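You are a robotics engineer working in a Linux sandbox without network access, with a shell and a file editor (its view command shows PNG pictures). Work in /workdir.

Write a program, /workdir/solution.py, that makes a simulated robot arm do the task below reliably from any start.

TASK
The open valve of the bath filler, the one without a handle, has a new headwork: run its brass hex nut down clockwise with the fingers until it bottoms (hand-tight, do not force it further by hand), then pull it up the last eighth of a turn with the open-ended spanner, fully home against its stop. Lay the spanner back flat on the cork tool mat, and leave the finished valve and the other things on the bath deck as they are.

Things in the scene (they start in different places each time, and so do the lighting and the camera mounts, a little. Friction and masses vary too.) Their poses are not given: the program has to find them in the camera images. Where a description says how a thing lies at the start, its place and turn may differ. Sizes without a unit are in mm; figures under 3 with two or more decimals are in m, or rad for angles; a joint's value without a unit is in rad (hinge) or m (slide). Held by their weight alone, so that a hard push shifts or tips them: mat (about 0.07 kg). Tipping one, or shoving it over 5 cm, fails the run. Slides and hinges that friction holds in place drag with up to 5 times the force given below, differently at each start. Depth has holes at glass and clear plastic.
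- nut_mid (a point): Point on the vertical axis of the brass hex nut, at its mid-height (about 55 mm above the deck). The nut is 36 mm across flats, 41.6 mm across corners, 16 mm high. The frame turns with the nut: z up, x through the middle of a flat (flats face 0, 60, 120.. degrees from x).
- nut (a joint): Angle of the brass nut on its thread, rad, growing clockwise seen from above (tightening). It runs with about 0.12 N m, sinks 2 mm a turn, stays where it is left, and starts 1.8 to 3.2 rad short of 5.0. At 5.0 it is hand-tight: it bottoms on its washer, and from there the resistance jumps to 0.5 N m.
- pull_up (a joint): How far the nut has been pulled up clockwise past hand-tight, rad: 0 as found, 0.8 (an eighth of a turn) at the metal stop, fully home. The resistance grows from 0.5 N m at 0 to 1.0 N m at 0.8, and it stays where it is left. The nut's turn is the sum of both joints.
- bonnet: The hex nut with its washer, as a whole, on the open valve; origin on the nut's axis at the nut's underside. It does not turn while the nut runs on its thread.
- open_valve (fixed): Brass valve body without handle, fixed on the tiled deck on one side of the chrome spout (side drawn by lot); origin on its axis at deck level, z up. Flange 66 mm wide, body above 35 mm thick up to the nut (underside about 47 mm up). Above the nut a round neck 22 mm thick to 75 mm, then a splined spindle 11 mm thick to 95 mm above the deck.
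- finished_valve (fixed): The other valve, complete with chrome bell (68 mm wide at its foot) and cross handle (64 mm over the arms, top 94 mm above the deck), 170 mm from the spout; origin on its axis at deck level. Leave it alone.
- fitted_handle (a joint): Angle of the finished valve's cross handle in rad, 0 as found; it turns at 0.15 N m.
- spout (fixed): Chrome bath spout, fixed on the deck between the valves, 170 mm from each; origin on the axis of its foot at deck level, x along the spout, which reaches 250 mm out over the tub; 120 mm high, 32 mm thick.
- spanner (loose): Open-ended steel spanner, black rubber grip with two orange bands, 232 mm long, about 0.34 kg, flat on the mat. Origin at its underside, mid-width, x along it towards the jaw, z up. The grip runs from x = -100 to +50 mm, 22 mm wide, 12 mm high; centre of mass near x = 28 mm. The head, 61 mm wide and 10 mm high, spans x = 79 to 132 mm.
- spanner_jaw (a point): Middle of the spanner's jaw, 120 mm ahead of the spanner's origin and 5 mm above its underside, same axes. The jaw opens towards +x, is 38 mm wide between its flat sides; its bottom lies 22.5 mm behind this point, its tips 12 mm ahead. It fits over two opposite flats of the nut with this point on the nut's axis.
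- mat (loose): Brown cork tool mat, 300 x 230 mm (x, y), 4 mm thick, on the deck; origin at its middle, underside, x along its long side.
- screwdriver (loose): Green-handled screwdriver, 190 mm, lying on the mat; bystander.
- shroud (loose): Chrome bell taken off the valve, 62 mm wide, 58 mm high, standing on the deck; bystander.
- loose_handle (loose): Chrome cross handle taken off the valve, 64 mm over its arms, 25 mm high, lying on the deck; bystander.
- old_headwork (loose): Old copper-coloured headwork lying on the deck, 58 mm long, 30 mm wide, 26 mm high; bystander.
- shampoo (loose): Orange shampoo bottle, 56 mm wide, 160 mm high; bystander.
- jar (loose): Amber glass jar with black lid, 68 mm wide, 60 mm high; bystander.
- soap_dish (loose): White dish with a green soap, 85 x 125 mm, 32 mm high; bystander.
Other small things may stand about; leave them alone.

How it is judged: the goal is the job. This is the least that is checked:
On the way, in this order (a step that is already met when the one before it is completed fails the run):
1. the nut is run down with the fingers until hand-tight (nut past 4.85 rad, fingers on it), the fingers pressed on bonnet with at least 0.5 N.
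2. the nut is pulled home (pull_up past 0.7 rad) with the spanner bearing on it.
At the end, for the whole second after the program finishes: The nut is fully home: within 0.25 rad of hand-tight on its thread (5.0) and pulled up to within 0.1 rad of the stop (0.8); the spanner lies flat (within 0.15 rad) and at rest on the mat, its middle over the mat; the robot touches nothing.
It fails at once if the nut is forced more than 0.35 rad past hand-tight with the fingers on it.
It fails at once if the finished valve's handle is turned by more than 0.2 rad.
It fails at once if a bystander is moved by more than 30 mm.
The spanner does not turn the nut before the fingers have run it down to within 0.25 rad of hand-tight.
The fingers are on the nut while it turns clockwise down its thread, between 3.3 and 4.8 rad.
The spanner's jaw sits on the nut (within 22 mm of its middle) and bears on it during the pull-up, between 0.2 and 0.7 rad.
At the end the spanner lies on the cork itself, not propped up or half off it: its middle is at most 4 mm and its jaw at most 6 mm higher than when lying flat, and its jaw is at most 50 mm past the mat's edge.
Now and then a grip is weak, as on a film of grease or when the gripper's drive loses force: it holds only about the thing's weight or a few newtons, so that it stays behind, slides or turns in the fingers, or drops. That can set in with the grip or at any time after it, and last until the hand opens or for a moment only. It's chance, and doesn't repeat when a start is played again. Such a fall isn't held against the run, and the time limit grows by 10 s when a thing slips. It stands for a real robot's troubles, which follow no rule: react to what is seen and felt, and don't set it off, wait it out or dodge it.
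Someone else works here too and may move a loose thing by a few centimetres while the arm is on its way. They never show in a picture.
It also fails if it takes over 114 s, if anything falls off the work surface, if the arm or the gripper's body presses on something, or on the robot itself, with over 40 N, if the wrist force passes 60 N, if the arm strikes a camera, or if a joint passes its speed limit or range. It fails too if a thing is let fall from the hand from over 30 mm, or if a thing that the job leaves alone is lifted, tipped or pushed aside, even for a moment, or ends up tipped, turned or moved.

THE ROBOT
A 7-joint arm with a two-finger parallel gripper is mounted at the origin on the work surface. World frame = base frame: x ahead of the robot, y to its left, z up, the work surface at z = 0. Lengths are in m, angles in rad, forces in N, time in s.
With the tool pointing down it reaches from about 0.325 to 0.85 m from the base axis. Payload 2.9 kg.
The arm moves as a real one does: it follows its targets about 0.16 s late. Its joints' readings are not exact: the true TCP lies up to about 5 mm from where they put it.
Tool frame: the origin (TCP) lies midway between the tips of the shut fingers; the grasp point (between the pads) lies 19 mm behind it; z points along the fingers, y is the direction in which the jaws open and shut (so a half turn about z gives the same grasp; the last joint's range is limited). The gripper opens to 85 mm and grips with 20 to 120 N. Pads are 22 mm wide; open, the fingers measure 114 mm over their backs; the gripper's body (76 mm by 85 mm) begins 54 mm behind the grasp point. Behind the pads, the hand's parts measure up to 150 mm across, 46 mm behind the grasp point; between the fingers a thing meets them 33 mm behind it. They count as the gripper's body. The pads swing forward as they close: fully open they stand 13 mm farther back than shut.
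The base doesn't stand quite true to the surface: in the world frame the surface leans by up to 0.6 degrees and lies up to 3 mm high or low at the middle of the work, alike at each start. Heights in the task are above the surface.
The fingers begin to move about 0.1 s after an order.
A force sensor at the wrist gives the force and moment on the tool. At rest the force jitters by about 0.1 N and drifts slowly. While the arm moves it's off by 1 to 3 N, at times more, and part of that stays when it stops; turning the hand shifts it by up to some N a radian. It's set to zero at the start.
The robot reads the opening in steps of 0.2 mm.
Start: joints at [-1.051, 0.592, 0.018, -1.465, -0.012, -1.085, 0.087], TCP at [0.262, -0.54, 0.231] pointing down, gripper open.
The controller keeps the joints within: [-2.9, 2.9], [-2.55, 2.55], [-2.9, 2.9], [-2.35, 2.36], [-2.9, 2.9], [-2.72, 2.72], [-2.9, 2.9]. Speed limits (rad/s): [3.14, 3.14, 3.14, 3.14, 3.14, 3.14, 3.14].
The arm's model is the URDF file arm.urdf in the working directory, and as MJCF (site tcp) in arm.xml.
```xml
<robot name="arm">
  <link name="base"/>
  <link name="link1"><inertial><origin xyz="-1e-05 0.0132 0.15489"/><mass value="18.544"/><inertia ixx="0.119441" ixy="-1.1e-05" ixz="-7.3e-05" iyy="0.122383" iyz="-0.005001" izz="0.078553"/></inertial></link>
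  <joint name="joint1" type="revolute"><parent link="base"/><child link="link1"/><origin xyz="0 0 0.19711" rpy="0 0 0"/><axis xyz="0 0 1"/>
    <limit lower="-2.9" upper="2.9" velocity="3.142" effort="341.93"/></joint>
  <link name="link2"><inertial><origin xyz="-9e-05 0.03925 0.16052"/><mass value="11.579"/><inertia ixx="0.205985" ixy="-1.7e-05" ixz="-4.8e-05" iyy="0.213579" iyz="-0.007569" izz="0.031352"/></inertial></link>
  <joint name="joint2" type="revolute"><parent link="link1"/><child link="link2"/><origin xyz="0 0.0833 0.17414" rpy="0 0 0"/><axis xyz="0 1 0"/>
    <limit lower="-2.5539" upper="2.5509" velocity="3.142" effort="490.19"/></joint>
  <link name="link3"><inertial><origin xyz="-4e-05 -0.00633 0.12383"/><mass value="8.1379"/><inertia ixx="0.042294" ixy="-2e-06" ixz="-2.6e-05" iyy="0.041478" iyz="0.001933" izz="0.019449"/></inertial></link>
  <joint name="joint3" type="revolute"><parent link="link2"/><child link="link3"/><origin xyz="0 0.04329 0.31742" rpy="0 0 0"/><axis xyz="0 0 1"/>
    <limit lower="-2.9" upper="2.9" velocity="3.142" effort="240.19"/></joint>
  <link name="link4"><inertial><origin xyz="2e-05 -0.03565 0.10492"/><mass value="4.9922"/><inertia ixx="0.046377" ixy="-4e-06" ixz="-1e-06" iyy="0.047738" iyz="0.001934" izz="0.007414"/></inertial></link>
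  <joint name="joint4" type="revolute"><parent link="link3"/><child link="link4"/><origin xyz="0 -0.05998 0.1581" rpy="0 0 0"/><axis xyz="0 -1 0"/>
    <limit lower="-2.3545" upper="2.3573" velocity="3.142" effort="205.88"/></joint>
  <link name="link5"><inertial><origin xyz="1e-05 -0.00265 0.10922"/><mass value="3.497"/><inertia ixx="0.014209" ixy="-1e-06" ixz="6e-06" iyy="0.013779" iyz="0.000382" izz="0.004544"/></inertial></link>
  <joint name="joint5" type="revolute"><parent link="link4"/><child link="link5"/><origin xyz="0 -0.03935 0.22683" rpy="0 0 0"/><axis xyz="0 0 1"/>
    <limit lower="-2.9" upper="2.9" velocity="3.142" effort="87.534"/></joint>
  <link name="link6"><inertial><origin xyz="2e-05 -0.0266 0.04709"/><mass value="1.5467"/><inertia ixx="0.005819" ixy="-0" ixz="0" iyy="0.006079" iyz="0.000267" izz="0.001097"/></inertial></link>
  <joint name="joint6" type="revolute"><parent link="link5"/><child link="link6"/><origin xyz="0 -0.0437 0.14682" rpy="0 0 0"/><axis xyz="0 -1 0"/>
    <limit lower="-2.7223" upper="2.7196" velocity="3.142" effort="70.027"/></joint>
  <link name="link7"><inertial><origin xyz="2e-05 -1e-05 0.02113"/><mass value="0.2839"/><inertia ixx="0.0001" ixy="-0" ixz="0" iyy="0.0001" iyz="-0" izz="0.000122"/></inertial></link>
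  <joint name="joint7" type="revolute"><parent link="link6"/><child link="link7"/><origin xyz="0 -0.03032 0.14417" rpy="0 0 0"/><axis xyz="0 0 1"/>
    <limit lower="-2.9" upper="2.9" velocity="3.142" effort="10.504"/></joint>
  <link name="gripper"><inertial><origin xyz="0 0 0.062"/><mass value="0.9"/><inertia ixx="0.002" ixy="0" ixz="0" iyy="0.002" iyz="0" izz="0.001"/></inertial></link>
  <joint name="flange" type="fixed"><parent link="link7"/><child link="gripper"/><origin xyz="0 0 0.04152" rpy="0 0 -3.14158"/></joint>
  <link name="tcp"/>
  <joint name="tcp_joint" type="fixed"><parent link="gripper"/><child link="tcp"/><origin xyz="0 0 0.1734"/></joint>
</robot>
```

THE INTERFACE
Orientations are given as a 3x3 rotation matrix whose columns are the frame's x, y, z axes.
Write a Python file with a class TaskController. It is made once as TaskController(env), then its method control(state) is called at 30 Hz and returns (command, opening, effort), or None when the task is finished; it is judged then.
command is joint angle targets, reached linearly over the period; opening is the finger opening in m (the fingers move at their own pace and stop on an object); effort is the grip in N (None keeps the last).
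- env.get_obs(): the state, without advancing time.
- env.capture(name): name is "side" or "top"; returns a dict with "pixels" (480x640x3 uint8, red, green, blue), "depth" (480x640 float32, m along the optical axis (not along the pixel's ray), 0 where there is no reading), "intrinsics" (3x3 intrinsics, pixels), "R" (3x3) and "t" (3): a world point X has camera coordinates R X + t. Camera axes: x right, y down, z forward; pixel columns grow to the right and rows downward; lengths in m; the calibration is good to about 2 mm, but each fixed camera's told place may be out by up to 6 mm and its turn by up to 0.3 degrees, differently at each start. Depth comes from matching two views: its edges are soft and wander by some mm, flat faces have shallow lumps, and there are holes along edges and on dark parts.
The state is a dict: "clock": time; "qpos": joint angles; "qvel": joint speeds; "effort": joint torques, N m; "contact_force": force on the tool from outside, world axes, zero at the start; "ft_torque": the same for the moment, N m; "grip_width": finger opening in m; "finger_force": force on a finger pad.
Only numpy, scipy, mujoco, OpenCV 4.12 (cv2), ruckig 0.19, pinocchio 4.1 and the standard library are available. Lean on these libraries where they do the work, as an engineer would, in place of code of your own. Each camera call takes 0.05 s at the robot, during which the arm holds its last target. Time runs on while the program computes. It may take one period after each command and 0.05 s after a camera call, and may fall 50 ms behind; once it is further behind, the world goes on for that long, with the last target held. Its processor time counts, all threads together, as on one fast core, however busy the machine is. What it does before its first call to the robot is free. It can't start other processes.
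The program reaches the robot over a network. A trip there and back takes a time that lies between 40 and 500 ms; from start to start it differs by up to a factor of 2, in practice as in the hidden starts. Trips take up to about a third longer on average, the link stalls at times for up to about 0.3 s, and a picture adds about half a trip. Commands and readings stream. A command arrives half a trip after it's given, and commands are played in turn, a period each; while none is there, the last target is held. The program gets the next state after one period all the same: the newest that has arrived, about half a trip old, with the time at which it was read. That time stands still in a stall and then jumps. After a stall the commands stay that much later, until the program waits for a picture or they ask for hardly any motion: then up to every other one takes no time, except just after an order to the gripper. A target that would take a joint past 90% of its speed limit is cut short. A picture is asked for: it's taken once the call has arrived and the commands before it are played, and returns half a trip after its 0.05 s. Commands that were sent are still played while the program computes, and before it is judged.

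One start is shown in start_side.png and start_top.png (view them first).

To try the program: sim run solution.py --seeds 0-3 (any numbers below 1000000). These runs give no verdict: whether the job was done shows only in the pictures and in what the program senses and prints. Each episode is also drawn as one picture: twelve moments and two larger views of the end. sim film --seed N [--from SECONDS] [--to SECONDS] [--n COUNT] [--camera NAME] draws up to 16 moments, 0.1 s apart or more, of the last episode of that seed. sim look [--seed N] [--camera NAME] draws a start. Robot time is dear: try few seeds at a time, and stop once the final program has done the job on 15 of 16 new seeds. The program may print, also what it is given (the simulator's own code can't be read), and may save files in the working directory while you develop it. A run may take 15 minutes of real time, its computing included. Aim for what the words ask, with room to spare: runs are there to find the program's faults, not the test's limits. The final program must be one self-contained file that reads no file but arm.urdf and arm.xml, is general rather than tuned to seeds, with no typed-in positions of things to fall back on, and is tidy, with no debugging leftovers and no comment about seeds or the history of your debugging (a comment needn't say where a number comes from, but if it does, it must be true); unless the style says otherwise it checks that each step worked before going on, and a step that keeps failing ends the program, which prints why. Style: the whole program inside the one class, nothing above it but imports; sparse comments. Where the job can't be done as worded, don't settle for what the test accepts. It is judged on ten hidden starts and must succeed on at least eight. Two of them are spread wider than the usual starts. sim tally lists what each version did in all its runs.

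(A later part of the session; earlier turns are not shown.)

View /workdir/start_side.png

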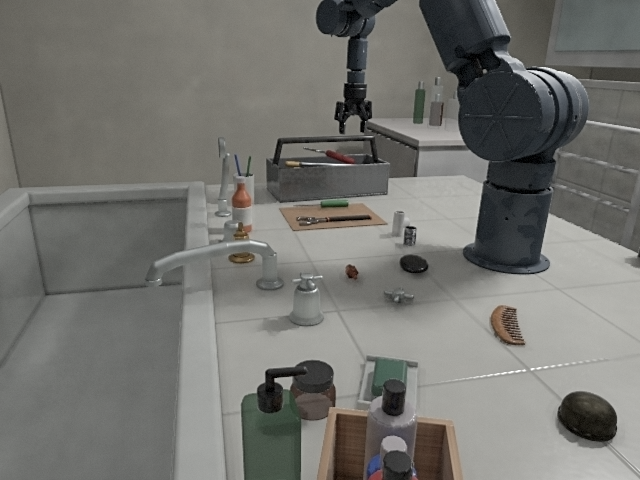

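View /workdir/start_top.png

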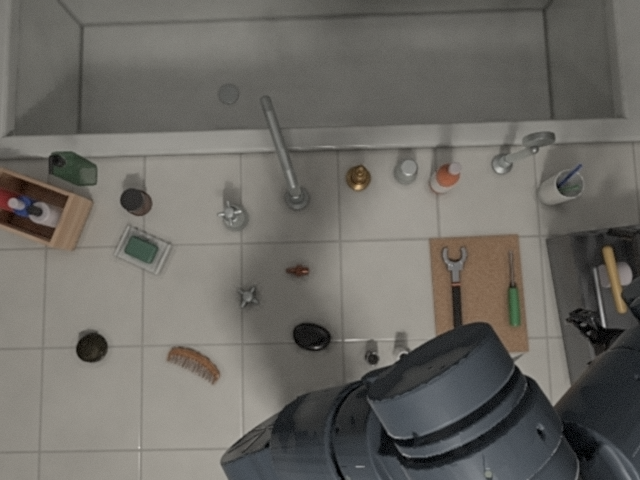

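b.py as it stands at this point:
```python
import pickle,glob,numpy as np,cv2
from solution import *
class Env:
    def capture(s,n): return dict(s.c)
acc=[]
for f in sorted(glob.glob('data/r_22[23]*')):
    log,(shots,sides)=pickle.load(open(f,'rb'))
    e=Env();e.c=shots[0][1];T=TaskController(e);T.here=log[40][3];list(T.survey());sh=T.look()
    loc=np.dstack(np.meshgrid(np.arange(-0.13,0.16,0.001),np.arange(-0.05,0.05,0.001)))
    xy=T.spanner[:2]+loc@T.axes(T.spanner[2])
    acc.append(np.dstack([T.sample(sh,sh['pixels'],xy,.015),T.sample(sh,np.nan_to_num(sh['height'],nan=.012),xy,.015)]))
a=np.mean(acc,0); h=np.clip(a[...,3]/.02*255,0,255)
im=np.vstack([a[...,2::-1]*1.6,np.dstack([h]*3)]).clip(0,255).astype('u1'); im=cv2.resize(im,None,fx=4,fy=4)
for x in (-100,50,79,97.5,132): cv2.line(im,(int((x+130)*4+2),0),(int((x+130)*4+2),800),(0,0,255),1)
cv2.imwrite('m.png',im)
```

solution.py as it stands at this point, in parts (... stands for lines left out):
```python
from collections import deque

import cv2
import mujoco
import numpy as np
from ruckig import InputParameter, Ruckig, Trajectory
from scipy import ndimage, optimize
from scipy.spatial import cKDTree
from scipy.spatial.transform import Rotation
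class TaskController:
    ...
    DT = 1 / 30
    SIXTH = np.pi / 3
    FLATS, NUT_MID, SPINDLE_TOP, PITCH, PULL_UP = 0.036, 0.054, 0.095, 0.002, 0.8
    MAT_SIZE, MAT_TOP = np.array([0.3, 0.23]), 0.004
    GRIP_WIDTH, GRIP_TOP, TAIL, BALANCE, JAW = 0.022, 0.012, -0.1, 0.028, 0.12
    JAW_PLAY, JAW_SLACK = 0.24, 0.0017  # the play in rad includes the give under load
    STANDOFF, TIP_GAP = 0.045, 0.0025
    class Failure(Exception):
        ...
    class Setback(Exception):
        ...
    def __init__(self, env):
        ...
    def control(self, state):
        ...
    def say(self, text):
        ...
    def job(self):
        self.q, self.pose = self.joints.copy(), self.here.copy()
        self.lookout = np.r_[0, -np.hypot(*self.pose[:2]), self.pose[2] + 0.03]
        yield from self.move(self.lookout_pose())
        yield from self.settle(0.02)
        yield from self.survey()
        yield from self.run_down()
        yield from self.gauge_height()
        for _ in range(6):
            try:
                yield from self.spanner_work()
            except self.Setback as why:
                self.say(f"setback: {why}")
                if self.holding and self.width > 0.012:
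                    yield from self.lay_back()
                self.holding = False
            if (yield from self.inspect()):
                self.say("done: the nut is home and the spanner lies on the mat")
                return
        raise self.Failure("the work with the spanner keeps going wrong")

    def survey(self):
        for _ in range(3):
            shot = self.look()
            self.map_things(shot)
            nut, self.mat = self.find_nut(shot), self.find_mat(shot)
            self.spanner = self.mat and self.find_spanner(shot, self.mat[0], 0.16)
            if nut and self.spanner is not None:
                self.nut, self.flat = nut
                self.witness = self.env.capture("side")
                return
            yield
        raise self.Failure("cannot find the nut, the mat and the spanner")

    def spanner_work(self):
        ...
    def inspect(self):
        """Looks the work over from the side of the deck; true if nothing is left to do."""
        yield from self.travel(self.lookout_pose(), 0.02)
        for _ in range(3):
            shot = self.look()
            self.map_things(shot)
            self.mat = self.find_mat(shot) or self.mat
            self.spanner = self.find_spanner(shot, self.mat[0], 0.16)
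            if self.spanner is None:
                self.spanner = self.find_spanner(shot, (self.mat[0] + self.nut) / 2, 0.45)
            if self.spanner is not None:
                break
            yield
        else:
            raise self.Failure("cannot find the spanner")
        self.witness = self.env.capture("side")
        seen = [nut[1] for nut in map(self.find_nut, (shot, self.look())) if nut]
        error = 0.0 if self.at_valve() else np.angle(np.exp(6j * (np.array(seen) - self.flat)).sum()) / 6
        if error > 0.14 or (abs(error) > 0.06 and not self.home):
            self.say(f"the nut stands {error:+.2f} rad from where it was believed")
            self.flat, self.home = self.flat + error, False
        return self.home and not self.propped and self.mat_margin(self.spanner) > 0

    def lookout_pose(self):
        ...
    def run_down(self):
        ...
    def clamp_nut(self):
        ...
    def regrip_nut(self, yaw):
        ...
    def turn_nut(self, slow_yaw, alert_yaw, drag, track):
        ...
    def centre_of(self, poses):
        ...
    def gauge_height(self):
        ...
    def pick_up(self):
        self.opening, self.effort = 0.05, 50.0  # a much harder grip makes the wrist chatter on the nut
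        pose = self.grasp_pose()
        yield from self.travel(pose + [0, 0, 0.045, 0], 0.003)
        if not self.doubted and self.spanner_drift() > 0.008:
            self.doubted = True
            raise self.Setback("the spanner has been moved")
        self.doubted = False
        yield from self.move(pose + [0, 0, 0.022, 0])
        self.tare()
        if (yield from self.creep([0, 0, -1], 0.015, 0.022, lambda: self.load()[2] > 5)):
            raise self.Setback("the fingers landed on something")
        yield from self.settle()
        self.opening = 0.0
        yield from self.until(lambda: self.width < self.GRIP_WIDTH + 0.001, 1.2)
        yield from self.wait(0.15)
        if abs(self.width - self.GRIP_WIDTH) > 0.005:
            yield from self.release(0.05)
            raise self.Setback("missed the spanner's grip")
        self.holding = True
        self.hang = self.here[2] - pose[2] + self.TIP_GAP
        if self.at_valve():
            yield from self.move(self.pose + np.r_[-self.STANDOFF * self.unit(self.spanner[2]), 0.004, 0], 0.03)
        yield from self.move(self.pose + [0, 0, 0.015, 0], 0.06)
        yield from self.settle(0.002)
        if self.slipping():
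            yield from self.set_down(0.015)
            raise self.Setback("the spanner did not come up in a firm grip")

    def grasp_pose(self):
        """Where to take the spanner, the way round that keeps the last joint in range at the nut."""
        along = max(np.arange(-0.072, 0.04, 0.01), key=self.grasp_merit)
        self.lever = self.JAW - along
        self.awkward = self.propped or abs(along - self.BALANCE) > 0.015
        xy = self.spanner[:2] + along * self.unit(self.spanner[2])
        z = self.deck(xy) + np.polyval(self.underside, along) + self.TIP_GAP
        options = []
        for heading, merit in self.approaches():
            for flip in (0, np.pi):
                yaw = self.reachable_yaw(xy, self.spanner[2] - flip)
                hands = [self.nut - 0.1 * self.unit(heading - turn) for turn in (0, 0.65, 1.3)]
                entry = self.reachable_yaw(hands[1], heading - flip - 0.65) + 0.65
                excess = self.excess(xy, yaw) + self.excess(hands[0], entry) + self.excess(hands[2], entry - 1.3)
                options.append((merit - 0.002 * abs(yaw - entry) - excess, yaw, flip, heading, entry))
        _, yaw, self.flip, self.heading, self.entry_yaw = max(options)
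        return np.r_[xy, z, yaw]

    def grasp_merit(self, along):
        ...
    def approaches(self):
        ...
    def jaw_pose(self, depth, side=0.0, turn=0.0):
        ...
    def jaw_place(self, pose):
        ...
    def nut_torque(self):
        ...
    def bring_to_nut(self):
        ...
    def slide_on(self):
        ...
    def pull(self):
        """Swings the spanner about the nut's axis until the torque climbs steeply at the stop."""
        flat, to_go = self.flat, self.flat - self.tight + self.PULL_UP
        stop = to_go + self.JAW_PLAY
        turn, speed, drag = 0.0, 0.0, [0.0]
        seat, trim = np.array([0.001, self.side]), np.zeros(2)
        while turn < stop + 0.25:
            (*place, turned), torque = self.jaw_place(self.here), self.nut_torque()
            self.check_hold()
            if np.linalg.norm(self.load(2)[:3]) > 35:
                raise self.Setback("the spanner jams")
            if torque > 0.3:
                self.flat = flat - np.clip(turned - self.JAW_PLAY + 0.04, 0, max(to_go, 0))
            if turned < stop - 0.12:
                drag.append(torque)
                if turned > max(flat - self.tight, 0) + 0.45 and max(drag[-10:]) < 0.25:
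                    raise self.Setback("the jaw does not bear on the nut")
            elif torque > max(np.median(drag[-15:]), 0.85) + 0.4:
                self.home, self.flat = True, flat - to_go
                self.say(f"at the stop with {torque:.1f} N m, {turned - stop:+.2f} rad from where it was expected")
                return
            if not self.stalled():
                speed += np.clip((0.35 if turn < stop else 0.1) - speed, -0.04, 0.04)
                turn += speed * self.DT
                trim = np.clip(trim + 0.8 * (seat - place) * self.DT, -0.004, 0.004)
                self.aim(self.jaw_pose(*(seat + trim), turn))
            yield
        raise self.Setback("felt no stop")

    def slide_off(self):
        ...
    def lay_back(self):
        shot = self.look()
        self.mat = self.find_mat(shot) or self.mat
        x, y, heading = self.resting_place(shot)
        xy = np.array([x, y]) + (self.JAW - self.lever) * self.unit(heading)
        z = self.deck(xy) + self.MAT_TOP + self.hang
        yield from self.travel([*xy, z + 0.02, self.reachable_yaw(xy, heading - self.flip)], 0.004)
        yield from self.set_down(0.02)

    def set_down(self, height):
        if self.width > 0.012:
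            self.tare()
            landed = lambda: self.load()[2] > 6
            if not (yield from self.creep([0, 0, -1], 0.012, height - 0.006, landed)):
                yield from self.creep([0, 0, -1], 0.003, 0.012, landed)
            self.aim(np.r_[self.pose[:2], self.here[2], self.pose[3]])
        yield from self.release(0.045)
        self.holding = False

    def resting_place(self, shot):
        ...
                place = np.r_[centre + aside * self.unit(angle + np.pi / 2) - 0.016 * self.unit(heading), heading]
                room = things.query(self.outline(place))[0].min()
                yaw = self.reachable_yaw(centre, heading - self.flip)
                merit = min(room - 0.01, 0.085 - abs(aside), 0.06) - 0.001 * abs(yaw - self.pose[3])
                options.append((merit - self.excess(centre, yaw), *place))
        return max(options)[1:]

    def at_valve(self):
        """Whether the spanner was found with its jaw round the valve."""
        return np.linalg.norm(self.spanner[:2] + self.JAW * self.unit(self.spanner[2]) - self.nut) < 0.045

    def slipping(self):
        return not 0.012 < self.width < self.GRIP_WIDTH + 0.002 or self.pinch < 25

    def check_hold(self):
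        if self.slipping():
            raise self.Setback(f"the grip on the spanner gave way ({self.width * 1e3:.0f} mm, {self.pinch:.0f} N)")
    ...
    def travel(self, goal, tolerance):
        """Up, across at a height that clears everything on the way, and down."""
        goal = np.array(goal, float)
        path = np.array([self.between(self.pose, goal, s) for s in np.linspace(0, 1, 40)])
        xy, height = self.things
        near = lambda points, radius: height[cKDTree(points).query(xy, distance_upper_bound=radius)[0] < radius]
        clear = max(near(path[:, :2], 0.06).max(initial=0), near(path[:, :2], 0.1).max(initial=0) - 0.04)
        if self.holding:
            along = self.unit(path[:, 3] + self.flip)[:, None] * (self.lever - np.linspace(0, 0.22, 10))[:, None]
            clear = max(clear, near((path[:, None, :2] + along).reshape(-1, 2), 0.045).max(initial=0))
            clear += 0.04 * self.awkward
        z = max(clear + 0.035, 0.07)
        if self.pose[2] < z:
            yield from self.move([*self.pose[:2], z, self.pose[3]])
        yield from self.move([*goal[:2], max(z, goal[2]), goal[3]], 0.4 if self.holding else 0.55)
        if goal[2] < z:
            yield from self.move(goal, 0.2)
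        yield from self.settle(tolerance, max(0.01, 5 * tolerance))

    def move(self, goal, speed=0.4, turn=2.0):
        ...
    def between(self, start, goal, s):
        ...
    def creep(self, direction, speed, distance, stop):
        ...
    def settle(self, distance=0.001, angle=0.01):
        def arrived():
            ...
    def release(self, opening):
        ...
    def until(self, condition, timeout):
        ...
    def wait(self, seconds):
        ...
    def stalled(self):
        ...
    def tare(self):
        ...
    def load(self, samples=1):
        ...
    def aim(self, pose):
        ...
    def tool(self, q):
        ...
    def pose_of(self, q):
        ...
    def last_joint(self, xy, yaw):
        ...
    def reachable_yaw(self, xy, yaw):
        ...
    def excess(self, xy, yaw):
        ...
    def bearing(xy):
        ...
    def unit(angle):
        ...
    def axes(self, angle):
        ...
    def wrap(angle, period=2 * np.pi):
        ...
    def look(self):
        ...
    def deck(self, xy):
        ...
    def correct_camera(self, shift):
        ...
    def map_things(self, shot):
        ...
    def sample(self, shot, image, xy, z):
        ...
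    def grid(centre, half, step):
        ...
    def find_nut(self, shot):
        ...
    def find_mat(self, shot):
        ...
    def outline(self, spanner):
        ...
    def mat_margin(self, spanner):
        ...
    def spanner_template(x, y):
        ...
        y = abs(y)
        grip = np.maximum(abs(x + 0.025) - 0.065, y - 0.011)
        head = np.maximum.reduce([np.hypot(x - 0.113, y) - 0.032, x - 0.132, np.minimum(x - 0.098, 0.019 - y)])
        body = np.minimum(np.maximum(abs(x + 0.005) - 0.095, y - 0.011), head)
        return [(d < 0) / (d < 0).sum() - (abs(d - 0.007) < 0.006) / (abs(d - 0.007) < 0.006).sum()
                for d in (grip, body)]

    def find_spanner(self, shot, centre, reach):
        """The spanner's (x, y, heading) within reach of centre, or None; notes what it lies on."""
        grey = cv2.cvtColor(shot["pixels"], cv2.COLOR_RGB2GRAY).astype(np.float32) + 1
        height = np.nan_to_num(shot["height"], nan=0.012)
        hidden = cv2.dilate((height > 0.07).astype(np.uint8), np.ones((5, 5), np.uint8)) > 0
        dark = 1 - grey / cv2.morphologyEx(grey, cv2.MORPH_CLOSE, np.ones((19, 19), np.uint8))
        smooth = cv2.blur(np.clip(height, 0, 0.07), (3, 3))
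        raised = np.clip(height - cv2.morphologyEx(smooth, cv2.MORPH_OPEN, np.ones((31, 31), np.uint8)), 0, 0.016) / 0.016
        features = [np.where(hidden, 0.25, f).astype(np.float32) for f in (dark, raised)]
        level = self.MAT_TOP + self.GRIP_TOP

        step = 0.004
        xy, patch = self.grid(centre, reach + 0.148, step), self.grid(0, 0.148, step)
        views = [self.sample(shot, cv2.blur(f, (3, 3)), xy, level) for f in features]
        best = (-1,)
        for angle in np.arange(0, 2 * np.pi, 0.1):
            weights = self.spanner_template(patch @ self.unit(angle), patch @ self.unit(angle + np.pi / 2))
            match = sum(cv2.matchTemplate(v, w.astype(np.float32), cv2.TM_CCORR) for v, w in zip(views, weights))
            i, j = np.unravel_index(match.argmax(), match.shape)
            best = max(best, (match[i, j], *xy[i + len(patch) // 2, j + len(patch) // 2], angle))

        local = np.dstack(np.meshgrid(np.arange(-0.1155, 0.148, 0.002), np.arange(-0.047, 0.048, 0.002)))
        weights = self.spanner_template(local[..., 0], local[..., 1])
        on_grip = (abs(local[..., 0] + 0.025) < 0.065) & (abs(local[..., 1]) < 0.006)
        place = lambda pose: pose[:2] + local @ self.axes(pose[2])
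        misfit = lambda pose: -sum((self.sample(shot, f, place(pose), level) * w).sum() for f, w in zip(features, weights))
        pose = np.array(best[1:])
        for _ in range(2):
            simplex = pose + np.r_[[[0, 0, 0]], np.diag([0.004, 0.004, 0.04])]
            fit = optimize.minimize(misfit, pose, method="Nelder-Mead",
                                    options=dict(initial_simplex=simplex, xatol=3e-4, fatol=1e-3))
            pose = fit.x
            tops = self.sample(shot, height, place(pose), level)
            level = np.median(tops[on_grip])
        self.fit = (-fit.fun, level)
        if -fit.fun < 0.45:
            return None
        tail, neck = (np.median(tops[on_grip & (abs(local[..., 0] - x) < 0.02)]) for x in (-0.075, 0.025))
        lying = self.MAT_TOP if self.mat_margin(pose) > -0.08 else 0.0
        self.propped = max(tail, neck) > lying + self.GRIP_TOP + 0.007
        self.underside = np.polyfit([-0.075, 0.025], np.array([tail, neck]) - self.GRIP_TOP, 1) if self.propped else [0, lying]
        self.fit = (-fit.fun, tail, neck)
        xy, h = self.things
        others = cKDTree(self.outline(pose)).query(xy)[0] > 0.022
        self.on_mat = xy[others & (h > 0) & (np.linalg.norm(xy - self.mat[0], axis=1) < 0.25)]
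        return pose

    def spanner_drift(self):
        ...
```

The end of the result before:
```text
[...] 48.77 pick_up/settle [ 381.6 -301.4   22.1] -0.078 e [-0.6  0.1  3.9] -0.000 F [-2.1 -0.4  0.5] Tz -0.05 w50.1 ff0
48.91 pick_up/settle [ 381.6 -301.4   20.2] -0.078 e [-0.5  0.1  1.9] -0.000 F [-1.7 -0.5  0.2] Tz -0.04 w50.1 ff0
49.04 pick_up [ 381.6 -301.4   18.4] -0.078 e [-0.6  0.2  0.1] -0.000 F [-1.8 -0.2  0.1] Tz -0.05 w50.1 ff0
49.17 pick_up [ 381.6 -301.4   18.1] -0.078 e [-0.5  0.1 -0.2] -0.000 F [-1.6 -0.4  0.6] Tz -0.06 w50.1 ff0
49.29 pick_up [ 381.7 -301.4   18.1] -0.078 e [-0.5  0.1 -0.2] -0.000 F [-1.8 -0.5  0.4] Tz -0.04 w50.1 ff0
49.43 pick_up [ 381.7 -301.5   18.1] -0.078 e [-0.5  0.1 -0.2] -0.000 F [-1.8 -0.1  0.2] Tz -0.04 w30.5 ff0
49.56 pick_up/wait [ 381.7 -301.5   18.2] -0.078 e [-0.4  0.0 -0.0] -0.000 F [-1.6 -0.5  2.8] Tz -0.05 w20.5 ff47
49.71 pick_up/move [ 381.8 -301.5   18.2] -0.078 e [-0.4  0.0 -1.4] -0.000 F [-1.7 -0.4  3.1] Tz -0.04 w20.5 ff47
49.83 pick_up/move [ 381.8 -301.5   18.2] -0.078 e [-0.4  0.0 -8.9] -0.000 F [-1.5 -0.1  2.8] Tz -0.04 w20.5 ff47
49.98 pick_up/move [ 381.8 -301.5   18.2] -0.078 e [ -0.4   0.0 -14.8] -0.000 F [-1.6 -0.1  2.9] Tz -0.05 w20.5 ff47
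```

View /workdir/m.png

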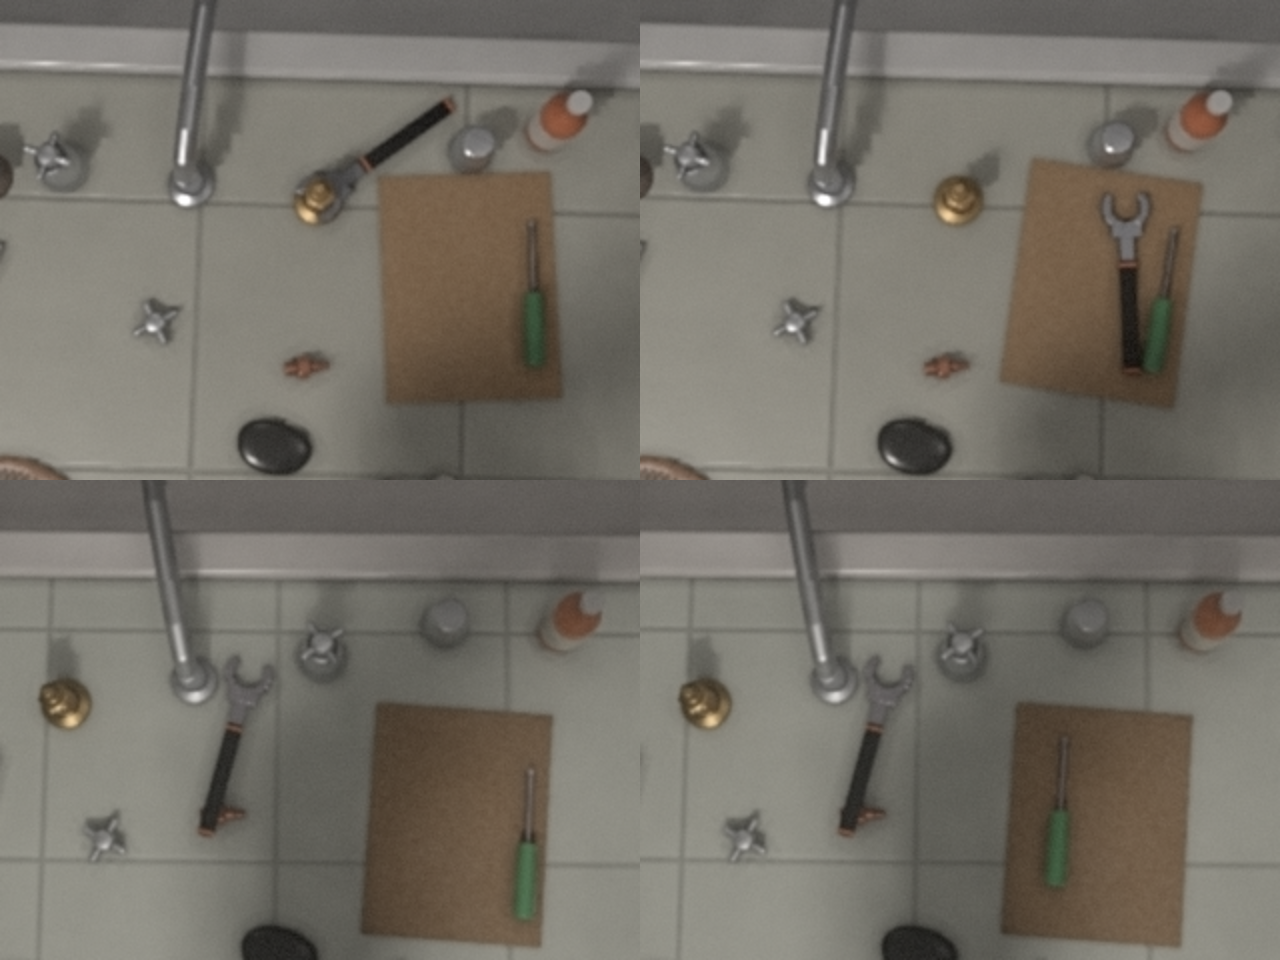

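```bash
cd /workdir; python - <<'E'
exec(open('ed.py').read())
rep("self.mat and self.find_spanner(shot, self.mat[0], 0.16)","self.mat and self.find_spanner(shot)")
rep('''            self.spanner = self.find_spanner(shot, self.mat[0], 0.16)
            if self.spanner is None:
                self.spanner = self.find_spanner(shot, (self.mat[0] + self.nut) / 2, 0.45)
''','''            self.spanner = self.find_spanner(shot)
''')
rep("nut, self.mat = self.find_nut(shot), self.find_mat(shot)\n            self.spanner = self.mat and self.find_spanner(shot)\n            if nut and self.spanner is not None:\n                self.nut, self.flat = nut\n                self.witness = self.env.capture(\"side\")\n                return\n",
'''nut, self.mat = self.find_nut(shot), self.find_mat(shot)
            if nut and self.mat:
                self.nut, self.flat = nut
                self.spanner = self.find_spanner(shot)
                if self.spanner is not None:
                    self.witness = self.env.capture("side")
                    return
''')
rep('''def find_spanner(self, shot, centre, reach):
        """The spanner's (x, y, heading) within reach of centre, or None; notes what it lies on."""''','''def find_spanner(self, shot):
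        """The spanner's (x, y, heading), or None; also notes how it lies and what else is on the mat."""''')
rep("        features = [np.where(hidden, 0.25, f).astype(np.float32) for f in (dark, raised)]","""        hue, saturation, value = cv2.split(shot["hsv"])
        green = (hue > 45) & (hue < 90) & (saturation > 70) & (value > 45)
        features = [np.select([hidden, green], [0.25, 0], f).astype(np.float32) for f in (dark, raised)]""")
rep("self.grid(centre, reach + 0.148, step)","self.grid((self.mat[0] + self.nut) / 2, 0.6, step)")
rep("if -fit.fun < 0.45:","if -fit.fun < 0.62:")
rep("        self.propped = max(tail, neck) > lying + self.GRIP_TOP + 0.007\n","""        self.at_valve = np.linalg.norm(pose[:2] + self.JAW * self.unit(pose[2]) - self.nut) < 0.05
        self.propped = (self.at_valve or max(tail, neck) > lying + self.GRIP_TOP + 0.007
                        or (not lying and abs(tail - neck) > 0.004))
""")
rep("self.underside = np.polyfit([-0.075, 0.025], np.array([tail, neck]) - self.GRIP_TOP, 1) if self.propped else [0, lying]",
"ends = np.maximum(np.array([tail, neck]) - self.GRIP_TOP, lying) if self.propped else [lying, lying]\n        self.underside = np.polyfit([-0.075, 0.025], ends, 1)")
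span("    def at_valve","    def slipping","")
rep("0.0 if self.at_valve()","0.0 if self.at_valve")
span("        if self.at_valve():","    def grasp_pose",'''        yield from self.move(self.pose + [0, 0, 0.018, 0], 0.06)
        yield from self.settle(0.002)
        if self.slipping():
            yield from self.set_down(0.018)
            raise self.Setback("the spanner did not come up in a firm grip")
        if self.at_valve:
            yield from self.move(self.pose - np.r_[0.03 * self.unit(self.spanner[2]), 0, 0], 0.04)

''')
rep("z + 0.02, self.reachable_yaw(xy, heading - self.flip)], 0.004)\n        yield from self.set_down(0.02)","z + self.hover, self.reachable_yaw(xy, heading - self.flip)], 0.002)\n        yield from self.set_down(self.hover)".replace("self.hover","0.011"))
span("            landed = lambda","            self.aim(np.r_[self.pose[:2], self.here[2]",'''            yield from self.creep([0, 0, -1], 0.0035, height + 0.006, lambda: self.load()[2] > 6 or self.width < 0.012)
''')
rep("if turned > max(flat - self.tight, 0) + 0.45 and","if turned > max(flat - self.tight, 0) + 0.4 and")
rep('''        if goal[2] < z:
''','''        if self.holding and self.width < 0.012:
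            raise self.Setback("the spanner has dropped")
        if goal[2] < z:
''')
# a setback may also arise while laying back after another one
rep('''                if self.holding and self.width > 0.012:
                    yield from self.lay_back()
                self.holding = False
''','''                with suppress(self.Setback):
                    if self.holding and self.width > 0.012:
                        yield from self.lay_back()
                self.holding = False
''')
rep("from collections import deque\n","from collections import deque\nfrom contextlib import suppress\n")
save()
E
cat > b.py <<'E'
import pickle,glob,numpy as np,cv2,time
from solution import *
class Env:
    def capture(s,n): return dict(s.c)
ims=[]
for f in sorted(glob.glob('data/r_21[5-9]*')+glob.glob('data/r_22*')):
    log,(shots,sides)=pickle.load(open(f,'rb'))
    e=Env();e.c=shots[0][1];T=TaskController(e);T.here=log[40][3];list(T.survey());out=[round(T.fit[0],2)]
    for t,s,pl in shots[1:]:
        i=min(range(len(log)),key=lambda i:abs(log[i][1]['clock']-t))
        e.c=s;sh=T.look();t0=time.time();r=T.find_spanner(sh);dt=time.time()-t0
        if log[i][3][1]<-.5: out.append((round(T.fit[0],2),int(T.propped)))
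        elif r is None: out.append(('held',round(T.fit[0],2)))
    print(f,[str(o).replace('np.float64','') for o in out],round(dt,2))
    a,b=[cv2.GaussianBlur(s[1]['pixels'],(0,0),1).astype(int) for s in (shots[0],shots[-1])]
    ims.append(cv2.resize(np.clip(abs(a-b)*4,0,255).astype('u1')[100:420],None,fx=.5,fy=.5,interpolation=cv2.INTER_AREA))
ims+=[ims[0]*0]*(-len(ims)%4)
cv2.imwrite('m.png',np.vstack([np.hstack(ims[i:i+4]) for i in range(0,len(ims),4)]))
E
sed -i 's/        self.fit = (-fit.fun, level)/        self.fit = (-fit.fun, level, 0)/' solution.py; OMP_NUM_THREADS=1 python b.py
```

View /workdir/m.png

```text
data/r_2156683.pkl ['1.01', "('held', (0.33))", '((0.86), 0)', '((0.85), 0)'] 0.21
data/r_2157074.pkl ['0.99'] 0.21
data/r_2159227.pkl ['1.0', '((0.99), 0)', '((1.0), 0)'] 0.23
data/r_2166803.pkl ['0.98', "('held', (0.52))", '((0.89), 0)', '((0.86), 0)', '((0.87), 0)', "('held', (0.53))", '((0.89), 0)', '((0.89), 0)'] 0.25
data/r_2191194.pkl ['1.0'] 0.25
data/r_2206032.pkl ['1.0', '((1.0), 0)', '((0.98), 0)', '((0.99), 0)'] 0.26
data/r_2206515.pkl ['0.9', '((0.69), 0)', '((0.71), 0)', '((0.71), 0)'] 0.23
data/r_2207430.pkl ['0.98', "('held', (0.53))", '((0.91), 0)', '((0.86), 0)', '((0.9), 0)'] 0.24
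data/r_2210034.pkl ['0.99', '((0.97), 0)', '((0.99), 0)', '((0.96), 0)', "('held', (0.54))", '((0.97), 0)', '((0.97), 0)', '((0.99), 0)'] 0.25
data/r_2227642.pkl ['0.98', "('held', (0.38))", '((0.97), 0)', '((0.96), 0)', '((0.96), 0)'] 0.22
data/r_2228597.pkl ['1.04', "('held', (0.34))", '((1.01), 0)', '((0.97), 0)', '((0.97), 0)'] 0.23
data/r_2230222.pkl ['0.95', '((0.88), 0)', '((0.84), 0)', '((0.85), 0)'] 0.23
data/r_2232739.pkl ['1.02', '((1.05), 0)', '((1.06), 0)', '((1.07), 0)'] 0.23
data/r_2237471.pkl ['0.99', '((0.91), 0)', '((0.93), 0)', '((0.94), 0)'] 0.26
data/r_2238348.pkl ['1.01', "('held', (0.56))", '((0.96), 0)', '((0.99), 0)', '((0.97), 0)'] 0.22
data/r_2257593.pkl ['0.95', '((0.86), 0)', '((0.87), 0)', '((0.87), 0)', '((0.87), 0)', '((0.87), 0)', '((0.84), 0)'] 0.22
data/r_2275017.pkl ['0.98', '((1.14), 1)', '((1.13), 1)', '((1.12), 1)', "('held', (0.32))", '((0.9), 0)', '((0.9), 0)', '((0.88), 0)', "('held', (0.3))"] 0.23
data/r_2297560.pkl ['0.9', '((1.05), 1)', '((1.06), 1)', '((1.05), 1)', '((1.06), 1)', '((1.05), 1)', '((1.07), 1)', '((0.73), 0)', '((0.73), 0)', '((0.73), 0)', '((0.75), 0)', '((0.73), 0)', '((0.72), 0)'] 0.23
```

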